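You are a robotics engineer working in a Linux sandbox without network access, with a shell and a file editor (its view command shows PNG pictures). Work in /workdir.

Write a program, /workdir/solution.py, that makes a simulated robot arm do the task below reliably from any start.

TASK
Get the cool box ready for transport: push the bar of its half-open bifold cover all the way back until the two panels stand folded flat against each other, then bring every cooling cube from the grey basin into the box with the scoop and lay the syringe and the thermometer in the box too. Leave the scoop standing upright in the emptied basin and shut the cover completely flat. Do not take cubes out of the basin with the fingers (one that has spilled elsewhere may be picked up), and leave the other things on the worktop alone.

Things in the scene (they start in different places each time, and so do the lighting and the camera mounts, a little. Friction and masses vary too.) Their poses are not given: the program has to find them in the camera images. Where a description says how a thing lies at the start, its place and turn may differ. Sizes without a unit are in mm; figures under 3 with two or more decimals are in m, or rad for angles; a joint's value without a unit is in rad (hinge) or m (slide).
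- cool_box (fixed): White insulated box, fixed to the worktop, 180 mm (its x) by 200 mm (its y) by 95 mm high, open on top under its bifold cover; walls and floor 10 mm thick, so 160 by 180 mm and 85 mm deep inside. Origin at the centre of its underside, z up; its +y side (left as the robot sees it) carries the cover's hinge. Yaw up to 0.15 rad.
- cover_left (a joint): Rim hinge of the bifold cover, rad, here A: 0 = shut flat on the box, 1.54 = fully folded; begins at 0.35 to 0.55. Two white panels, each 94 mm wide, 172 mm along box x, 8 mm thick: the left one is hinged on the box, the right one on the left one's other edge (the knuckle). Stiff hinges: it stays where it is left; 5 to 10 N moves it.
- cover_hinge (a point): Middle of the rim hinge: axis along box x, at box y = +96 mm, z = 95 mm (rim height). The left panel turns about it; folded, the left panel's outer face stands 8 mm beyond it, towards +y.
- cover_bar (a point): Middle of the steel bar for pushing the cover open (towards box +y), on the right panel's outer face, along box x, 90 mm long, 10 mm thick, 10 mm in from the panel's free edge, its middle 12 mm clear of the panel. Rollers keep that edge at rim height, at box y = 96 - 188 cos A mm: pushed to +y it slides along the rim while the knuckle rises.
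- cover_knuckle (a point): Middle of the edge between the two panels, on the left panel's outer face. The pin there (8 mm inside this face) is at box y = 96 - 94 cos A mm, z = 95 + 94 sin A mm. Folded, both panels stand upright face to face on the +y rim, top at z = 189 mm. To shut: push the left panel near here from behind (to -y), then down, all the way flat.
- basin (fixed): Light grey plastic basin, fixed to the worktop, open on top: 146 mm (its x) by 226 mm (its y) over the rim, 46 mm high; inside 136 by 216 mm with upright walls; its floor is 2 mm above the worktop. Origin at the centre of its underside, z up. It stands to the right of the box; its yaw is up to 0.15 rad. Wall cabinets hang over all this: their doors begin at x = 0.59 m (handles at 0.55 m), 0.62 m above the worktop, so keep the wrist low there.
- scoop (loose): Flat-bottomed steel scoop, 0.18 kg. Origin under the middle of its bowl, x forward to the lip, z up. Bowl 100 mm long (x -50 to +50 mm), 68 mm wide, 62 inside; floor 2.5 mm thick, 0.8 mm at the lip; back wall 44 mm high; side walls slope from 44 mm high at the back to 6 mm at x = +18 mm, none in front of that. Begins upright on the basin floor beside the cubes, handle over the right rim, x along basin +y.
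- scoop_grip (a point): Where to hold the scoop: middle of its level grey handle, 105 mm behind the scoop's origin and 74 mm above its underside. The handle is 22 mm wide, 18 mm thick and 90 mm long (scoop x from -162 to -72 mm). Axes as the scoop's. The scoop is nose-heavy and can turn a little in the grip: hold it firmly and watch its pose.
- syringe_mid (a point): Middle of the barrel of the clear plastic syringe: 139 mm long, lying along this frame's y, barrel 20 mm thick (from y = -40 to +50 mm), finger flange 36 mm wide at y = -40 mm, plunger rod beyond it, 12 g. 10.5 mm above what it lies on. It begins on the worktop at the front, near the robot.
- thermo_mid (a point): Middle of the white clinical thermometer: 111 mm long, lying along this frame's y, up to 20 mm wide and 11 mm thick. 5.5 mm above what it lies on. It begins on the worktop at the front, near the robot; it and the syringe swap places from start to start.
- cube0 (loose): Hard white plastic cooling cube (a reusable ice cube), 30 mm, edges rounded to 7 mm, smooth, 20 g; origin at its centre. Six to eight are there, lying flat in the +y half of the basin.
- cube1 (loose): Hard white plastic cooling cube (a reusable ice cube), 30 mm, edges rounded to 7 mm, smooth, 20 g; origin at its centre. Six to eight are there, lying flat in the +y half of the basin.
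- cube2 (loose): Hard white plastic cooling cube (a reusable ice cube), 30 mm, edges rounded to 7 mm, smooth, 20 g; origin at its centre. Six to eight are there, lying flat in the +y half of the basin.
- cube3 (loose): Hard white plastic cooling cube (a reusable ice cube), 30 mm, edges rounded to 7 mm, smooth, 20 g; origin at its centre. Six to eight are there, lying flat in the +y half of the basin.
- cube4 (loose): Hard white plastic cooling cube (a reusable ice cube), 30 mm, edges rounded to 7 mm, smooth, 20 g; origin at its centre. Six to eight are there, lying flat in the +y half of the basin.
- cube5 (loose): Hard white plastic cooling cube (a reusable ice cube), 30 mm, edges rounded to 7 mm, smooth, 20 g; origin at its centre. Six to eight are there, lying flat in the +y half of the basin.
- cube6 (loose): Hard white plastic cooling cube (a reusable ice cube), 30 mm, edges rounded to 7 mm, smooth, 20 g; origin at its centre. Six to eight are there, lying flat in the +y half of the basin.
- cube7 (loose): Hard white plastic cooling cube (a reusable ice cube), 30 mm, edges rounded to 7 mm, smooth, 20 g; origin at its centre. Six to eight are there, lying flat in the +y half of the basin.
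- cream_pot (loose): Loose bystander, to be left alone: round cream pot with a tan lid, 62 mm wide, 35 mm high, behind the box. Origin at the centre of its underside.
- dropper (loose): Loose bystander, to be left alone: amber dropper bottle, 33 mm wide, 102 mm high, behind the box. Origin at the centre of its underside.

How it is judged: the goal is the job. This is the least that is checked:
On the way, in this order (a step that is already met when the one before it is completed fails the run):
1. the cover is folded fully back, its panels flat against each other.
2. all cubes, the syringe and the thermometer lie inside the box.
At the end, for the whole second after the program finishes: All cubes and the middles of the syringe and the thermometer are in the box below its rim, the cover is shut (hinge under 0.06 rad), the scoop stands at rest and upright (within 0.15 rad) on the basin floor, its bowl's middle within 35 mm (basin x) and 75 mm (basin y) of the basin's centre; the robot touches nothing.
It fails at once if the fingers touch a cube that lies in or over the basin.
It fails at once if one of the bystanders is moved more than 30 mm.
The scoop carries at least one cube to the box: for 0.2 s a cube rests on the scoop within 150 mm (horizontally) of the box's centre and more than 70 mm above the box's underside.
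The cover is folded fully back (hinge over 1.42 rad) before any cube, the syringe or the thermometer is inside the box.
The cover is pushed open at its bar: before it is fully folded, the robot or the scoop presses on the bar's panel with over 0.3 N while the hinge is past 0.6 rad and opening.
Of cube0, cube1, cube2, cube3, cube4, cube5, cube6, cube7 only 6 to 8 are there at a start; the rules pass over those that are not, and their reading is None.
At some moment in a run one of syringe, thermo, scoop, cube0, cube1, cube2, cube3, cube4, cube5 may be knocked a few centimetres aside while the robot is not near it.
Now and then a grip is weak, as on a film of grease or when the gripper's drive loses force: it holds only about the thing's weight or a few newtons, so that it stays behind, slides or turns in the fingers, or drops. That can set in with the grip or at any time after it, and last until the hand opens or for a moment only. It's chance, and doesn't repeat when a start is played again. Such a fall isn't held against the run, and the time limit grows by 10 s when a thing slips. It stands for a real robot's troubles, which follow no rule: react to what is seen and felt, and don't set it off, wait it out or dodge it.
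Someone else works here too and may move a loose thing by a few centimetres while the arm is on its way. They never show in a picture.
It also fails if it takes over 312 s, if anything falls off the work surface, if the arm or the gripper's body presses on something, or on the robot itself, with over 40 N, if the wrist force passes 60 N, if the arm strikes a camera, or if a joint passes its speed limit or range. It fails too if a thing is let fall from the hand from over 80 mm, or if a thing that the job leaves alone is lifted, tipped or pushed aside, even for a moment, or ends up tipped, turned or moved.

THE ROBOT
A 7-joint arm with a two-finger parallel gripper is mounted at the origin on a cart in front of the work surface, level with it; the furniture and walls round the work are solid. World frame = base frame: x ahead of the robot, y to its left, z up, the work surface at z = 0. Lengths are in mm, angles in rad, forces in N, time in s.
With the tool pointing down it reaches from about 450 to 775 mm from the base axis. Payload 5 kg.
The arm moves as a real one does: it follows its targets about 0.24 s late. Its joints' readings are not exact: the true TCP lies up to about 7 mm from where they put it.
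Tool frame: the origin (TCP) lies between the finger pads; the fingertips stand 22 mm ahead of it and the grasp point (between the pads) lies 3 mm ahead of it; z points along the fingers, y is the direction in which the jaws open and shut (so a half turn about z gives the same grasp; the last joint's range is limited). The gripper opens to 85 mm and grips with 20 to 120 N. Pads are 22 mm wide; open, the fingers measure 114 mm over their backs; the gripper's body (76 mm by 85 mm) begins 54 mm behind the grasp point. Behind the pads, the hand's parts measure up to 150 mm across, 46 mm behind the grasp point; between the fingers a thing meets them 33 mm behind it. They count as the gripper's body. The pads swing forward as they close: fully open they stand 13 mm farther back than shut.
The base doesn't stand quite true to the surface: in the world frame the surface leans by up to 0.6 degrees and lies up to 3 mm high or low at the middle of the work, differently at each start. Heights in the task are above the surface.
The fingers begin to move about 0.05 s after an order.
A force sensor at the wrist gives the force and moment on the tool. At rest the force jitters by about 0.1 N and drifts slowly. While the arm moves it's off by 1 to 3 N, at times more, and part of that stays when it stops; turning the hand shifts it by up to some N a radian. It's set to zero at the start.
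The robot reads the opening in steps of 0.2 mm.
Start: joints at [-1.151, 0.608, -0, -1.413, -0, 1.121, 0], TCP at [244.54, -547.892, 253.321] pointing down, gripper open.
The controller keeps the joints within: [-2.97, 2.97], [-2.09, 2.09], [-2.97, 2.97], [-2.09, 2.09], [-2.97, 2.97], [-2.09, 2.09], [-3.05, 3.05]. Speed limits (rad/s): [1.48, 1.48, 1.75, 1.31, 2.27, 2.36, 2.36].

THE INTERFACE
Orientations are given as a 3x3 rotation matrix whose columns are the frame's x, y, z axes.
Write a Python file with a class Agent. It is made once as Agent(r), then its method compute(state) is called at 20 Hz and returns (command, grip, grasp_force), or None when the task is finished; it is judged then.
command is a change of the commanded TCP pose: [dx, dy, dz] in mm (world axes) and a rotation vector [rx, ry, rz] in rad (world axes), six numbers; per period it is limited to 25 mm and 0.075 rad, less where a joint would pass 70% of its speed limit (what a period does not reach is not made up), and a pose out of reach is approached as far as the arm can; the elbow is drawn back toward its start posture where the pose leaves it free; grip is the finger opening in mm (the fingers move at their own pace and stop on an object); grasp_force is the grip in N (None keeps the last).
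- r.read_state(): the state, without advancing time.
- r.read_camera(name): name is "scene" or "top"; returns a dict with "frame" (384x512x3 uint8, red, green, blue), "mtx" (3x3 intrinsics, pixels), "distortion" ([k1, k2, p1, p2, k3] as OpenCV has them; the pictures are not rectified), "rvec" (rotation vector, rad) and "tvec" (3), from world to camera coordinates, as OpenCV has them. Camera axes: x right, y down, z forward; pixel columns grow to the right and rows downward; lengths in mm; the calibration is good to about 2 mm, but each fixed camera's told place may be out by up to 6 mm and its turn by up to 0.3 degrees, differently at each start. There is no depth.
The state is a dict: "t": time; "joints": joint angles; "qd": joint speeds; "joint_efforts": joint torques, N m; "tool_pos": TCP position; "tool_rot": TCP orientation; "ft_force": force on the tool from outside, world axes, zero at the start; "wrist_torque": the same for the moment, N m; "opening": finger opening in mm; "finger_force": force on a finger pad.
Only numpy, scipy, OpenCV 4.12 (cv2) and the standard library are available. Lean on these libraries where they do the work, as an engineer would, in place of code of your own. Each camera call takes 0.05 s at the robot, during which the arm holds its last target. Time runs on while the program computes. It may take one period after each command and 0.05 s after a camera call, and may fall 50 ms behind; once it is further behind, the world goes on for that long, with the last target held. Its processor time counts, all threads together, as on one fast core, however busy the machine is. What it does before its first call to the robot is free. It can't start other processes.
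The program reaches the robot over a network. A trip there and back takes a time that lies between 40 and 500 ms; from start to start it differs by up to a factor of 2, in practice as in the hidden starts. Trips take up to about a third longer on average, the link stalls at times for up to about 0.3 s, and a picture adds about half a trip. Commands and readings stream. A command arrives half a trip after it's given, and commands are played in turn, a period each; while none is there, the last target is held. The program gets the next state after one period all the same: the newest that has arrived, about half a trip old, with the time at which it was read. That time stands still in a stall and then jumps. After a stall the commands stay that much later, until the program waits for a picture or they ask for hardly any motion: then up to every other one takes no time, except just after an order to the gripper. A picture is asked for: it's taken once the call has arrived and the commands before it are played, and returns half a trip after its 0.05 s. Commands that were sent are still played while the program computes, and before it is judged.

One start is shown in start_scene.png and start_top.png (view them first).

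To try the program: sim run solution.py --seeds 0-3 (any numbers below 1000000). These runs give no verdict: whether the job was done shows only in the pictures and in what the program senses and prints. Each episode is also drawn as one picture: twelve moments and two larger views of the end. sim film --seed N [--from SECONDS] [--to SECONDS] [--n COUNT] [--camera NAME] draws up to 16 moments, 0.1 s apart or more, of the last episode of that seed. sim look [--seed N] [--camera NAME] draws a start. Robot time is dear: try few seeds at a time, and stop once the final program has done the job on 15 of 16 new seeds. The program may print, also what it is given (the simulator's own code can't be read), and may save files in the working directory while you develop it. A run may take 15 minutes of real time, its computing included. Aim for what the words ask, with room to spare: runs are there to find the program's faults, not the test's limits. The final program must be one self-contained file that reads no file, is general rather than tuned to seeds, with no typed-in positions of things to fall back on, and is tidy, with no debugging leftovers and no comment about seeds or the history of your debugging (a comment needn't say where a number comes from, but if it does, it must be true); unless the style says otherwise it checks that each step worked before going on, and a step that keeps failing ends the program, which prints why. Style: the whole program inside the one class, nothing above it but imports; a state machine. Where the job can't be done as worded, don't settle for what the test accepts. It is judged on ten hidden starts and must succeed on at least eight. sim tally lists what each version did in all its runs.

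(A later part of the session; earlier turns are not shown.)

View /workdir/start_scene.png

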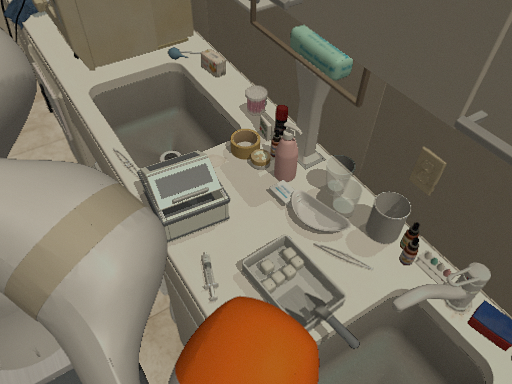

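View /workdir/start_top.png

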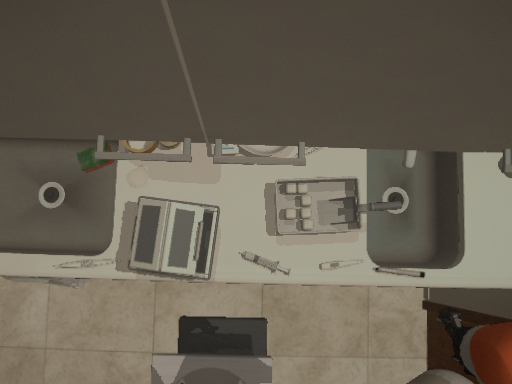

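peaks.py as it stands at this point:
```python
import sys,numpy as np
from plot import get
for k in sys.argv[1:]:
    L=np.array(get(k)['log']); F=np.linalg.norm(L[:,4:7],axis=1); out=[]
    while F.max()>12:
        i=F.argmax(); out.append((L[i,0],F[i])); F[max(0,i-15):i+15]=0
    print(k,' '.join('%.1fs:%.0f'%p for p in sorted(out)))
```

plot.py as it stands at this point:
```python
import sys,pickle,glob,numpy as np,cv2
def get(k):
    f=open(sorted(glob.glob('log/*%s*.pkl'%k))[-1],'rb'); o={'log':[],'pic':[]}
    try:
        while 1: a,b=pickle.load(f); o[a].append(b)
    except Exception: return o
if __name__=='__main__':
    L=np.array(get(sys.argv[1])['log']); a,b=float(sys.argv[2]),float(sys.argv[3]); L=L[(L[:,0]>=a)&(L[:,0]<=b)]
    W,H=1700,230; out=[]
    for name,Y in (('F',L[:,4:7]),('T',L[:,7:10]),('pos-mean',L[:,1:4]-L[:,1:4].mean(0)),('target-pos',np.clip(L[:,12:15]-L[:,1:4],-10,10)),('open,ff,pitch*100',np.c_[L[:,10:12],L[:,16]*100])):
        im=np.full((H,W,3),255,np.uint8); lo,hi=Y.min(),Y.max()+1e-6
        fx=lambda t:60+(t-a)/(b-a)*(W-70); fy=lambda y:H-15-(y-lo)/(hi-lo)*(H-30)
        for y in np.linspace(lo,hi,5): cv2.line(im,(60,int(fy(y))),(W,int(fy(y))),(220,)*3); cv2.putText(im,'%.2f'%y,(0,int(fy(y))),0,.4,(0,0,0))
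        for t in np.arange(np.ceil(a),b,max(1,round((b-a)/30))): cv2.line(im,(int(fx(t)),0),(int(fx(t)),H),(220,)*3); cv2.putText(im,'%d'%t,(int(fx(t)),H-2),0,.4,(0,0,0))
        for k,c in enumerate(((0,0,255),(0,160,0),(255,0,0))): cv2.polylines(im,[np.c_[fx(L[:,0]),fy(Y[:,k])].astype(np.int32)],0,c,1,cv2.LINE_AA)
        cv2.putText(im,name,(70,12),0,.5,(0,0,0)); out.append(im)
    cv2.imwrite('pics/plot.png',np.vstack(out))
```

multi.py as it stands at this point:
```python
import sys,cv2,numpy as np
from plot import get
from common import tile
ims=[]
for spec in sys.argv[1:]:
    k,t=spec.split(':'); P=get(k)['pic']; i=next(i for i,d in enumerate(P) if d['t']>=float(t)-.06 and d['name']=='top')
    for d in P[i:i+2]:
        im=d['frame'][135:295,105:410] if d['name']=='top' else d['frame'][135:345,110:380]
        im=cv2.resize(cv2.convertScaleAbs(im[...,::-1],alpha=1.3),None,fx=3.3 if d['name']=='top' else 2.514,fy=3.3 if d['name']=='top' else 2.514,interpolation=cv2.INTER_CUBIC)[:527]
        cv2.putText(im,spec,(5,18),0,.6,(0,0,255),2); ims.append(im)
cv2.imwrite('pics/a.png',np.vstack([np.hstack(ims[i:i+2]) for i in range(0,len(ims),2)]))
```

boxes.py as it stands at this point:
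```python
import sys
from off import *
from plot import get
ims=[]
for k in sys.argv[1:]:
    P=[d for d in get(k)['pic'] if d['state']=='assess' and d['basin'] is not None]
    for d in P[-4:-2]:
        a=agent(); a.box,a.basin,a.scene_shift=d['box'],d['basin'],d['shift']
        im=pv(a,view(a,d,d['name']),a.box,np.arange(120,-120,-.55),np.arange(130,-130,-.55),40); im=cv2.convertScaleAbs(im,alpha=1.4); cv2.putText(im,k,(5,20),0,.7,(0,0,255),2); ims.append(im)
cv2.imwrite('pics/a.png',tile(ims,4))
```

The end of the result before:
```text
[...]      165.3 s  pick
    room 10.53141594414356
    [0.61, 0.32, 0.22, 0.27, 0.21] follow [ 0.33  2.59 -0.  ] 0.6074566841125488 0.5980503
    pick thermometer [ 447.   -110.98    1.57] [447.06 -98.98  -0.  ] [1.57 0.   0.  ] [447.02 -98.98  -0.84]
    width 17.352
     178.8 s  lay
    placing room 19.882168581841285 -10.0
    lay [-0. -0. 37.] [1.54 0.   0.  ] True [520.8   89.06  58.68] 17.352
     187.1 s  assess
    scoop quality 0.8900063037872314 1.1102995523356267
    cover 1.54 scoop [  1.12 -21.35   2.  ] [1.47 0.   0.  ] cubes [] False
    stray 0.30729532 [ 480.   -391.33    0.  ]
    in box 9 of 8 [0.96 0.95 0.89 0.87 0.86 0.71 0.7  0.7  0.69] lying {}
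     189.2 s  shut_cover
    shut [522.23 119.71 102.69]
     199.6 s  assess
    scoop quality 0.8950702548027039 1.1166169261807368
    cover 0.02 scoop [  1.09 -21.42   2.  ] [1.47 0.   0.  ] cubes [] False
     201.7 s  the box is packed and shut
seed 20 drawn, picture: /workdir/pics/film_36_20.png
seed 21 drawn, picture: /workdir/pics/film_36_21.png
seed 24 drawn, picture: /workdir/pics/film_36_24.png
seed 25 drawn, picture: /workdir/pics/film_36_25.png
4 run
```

```bash
cd /workdir && export OMP_NUM_THREADS=1; python3 peaks.py 2531 2527 2526 2529; python3 plot.py 2531 72 80; python3 multi.py 2531:67.8 2531:88.5 2527:68.5; cp pics/a.png pics/p1.png; python3 boxes.py 2529 2526 2531 2527 2141 2145
```

View /workdir/pics/plot.png

View /workdir/pics/p1.png

View /workdir/pics/a.png

```text
2531 6.9s:23 11.9s:27 19.8s:22 28.3s:21 58.8s:14 76.1s:18 77.0s:17 77.8s:23 115.9s:18 153.2s:22 163.9s:60 180.3s:26 187.5s:36 200.8s:31
2527 8.8s:20 14.2s:26 22.2s:21 31.1s:26 59.6s:15 88.5s:17 115.0s:16 150.9s:28 161.6s:43 177.8s:31 199.8s:30
2526 6.3s:17 10.8s:24 18.4s:20 25.0s:23 51.7s:12 136.3s:30 169.0s:24 187.1s:16 210.9s:29
2529 9.7s:18 15.4s:24 23.5s:20 32.0s:24 61.3s:13 128.2s:25 157.0s:29 182.2s:28
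```

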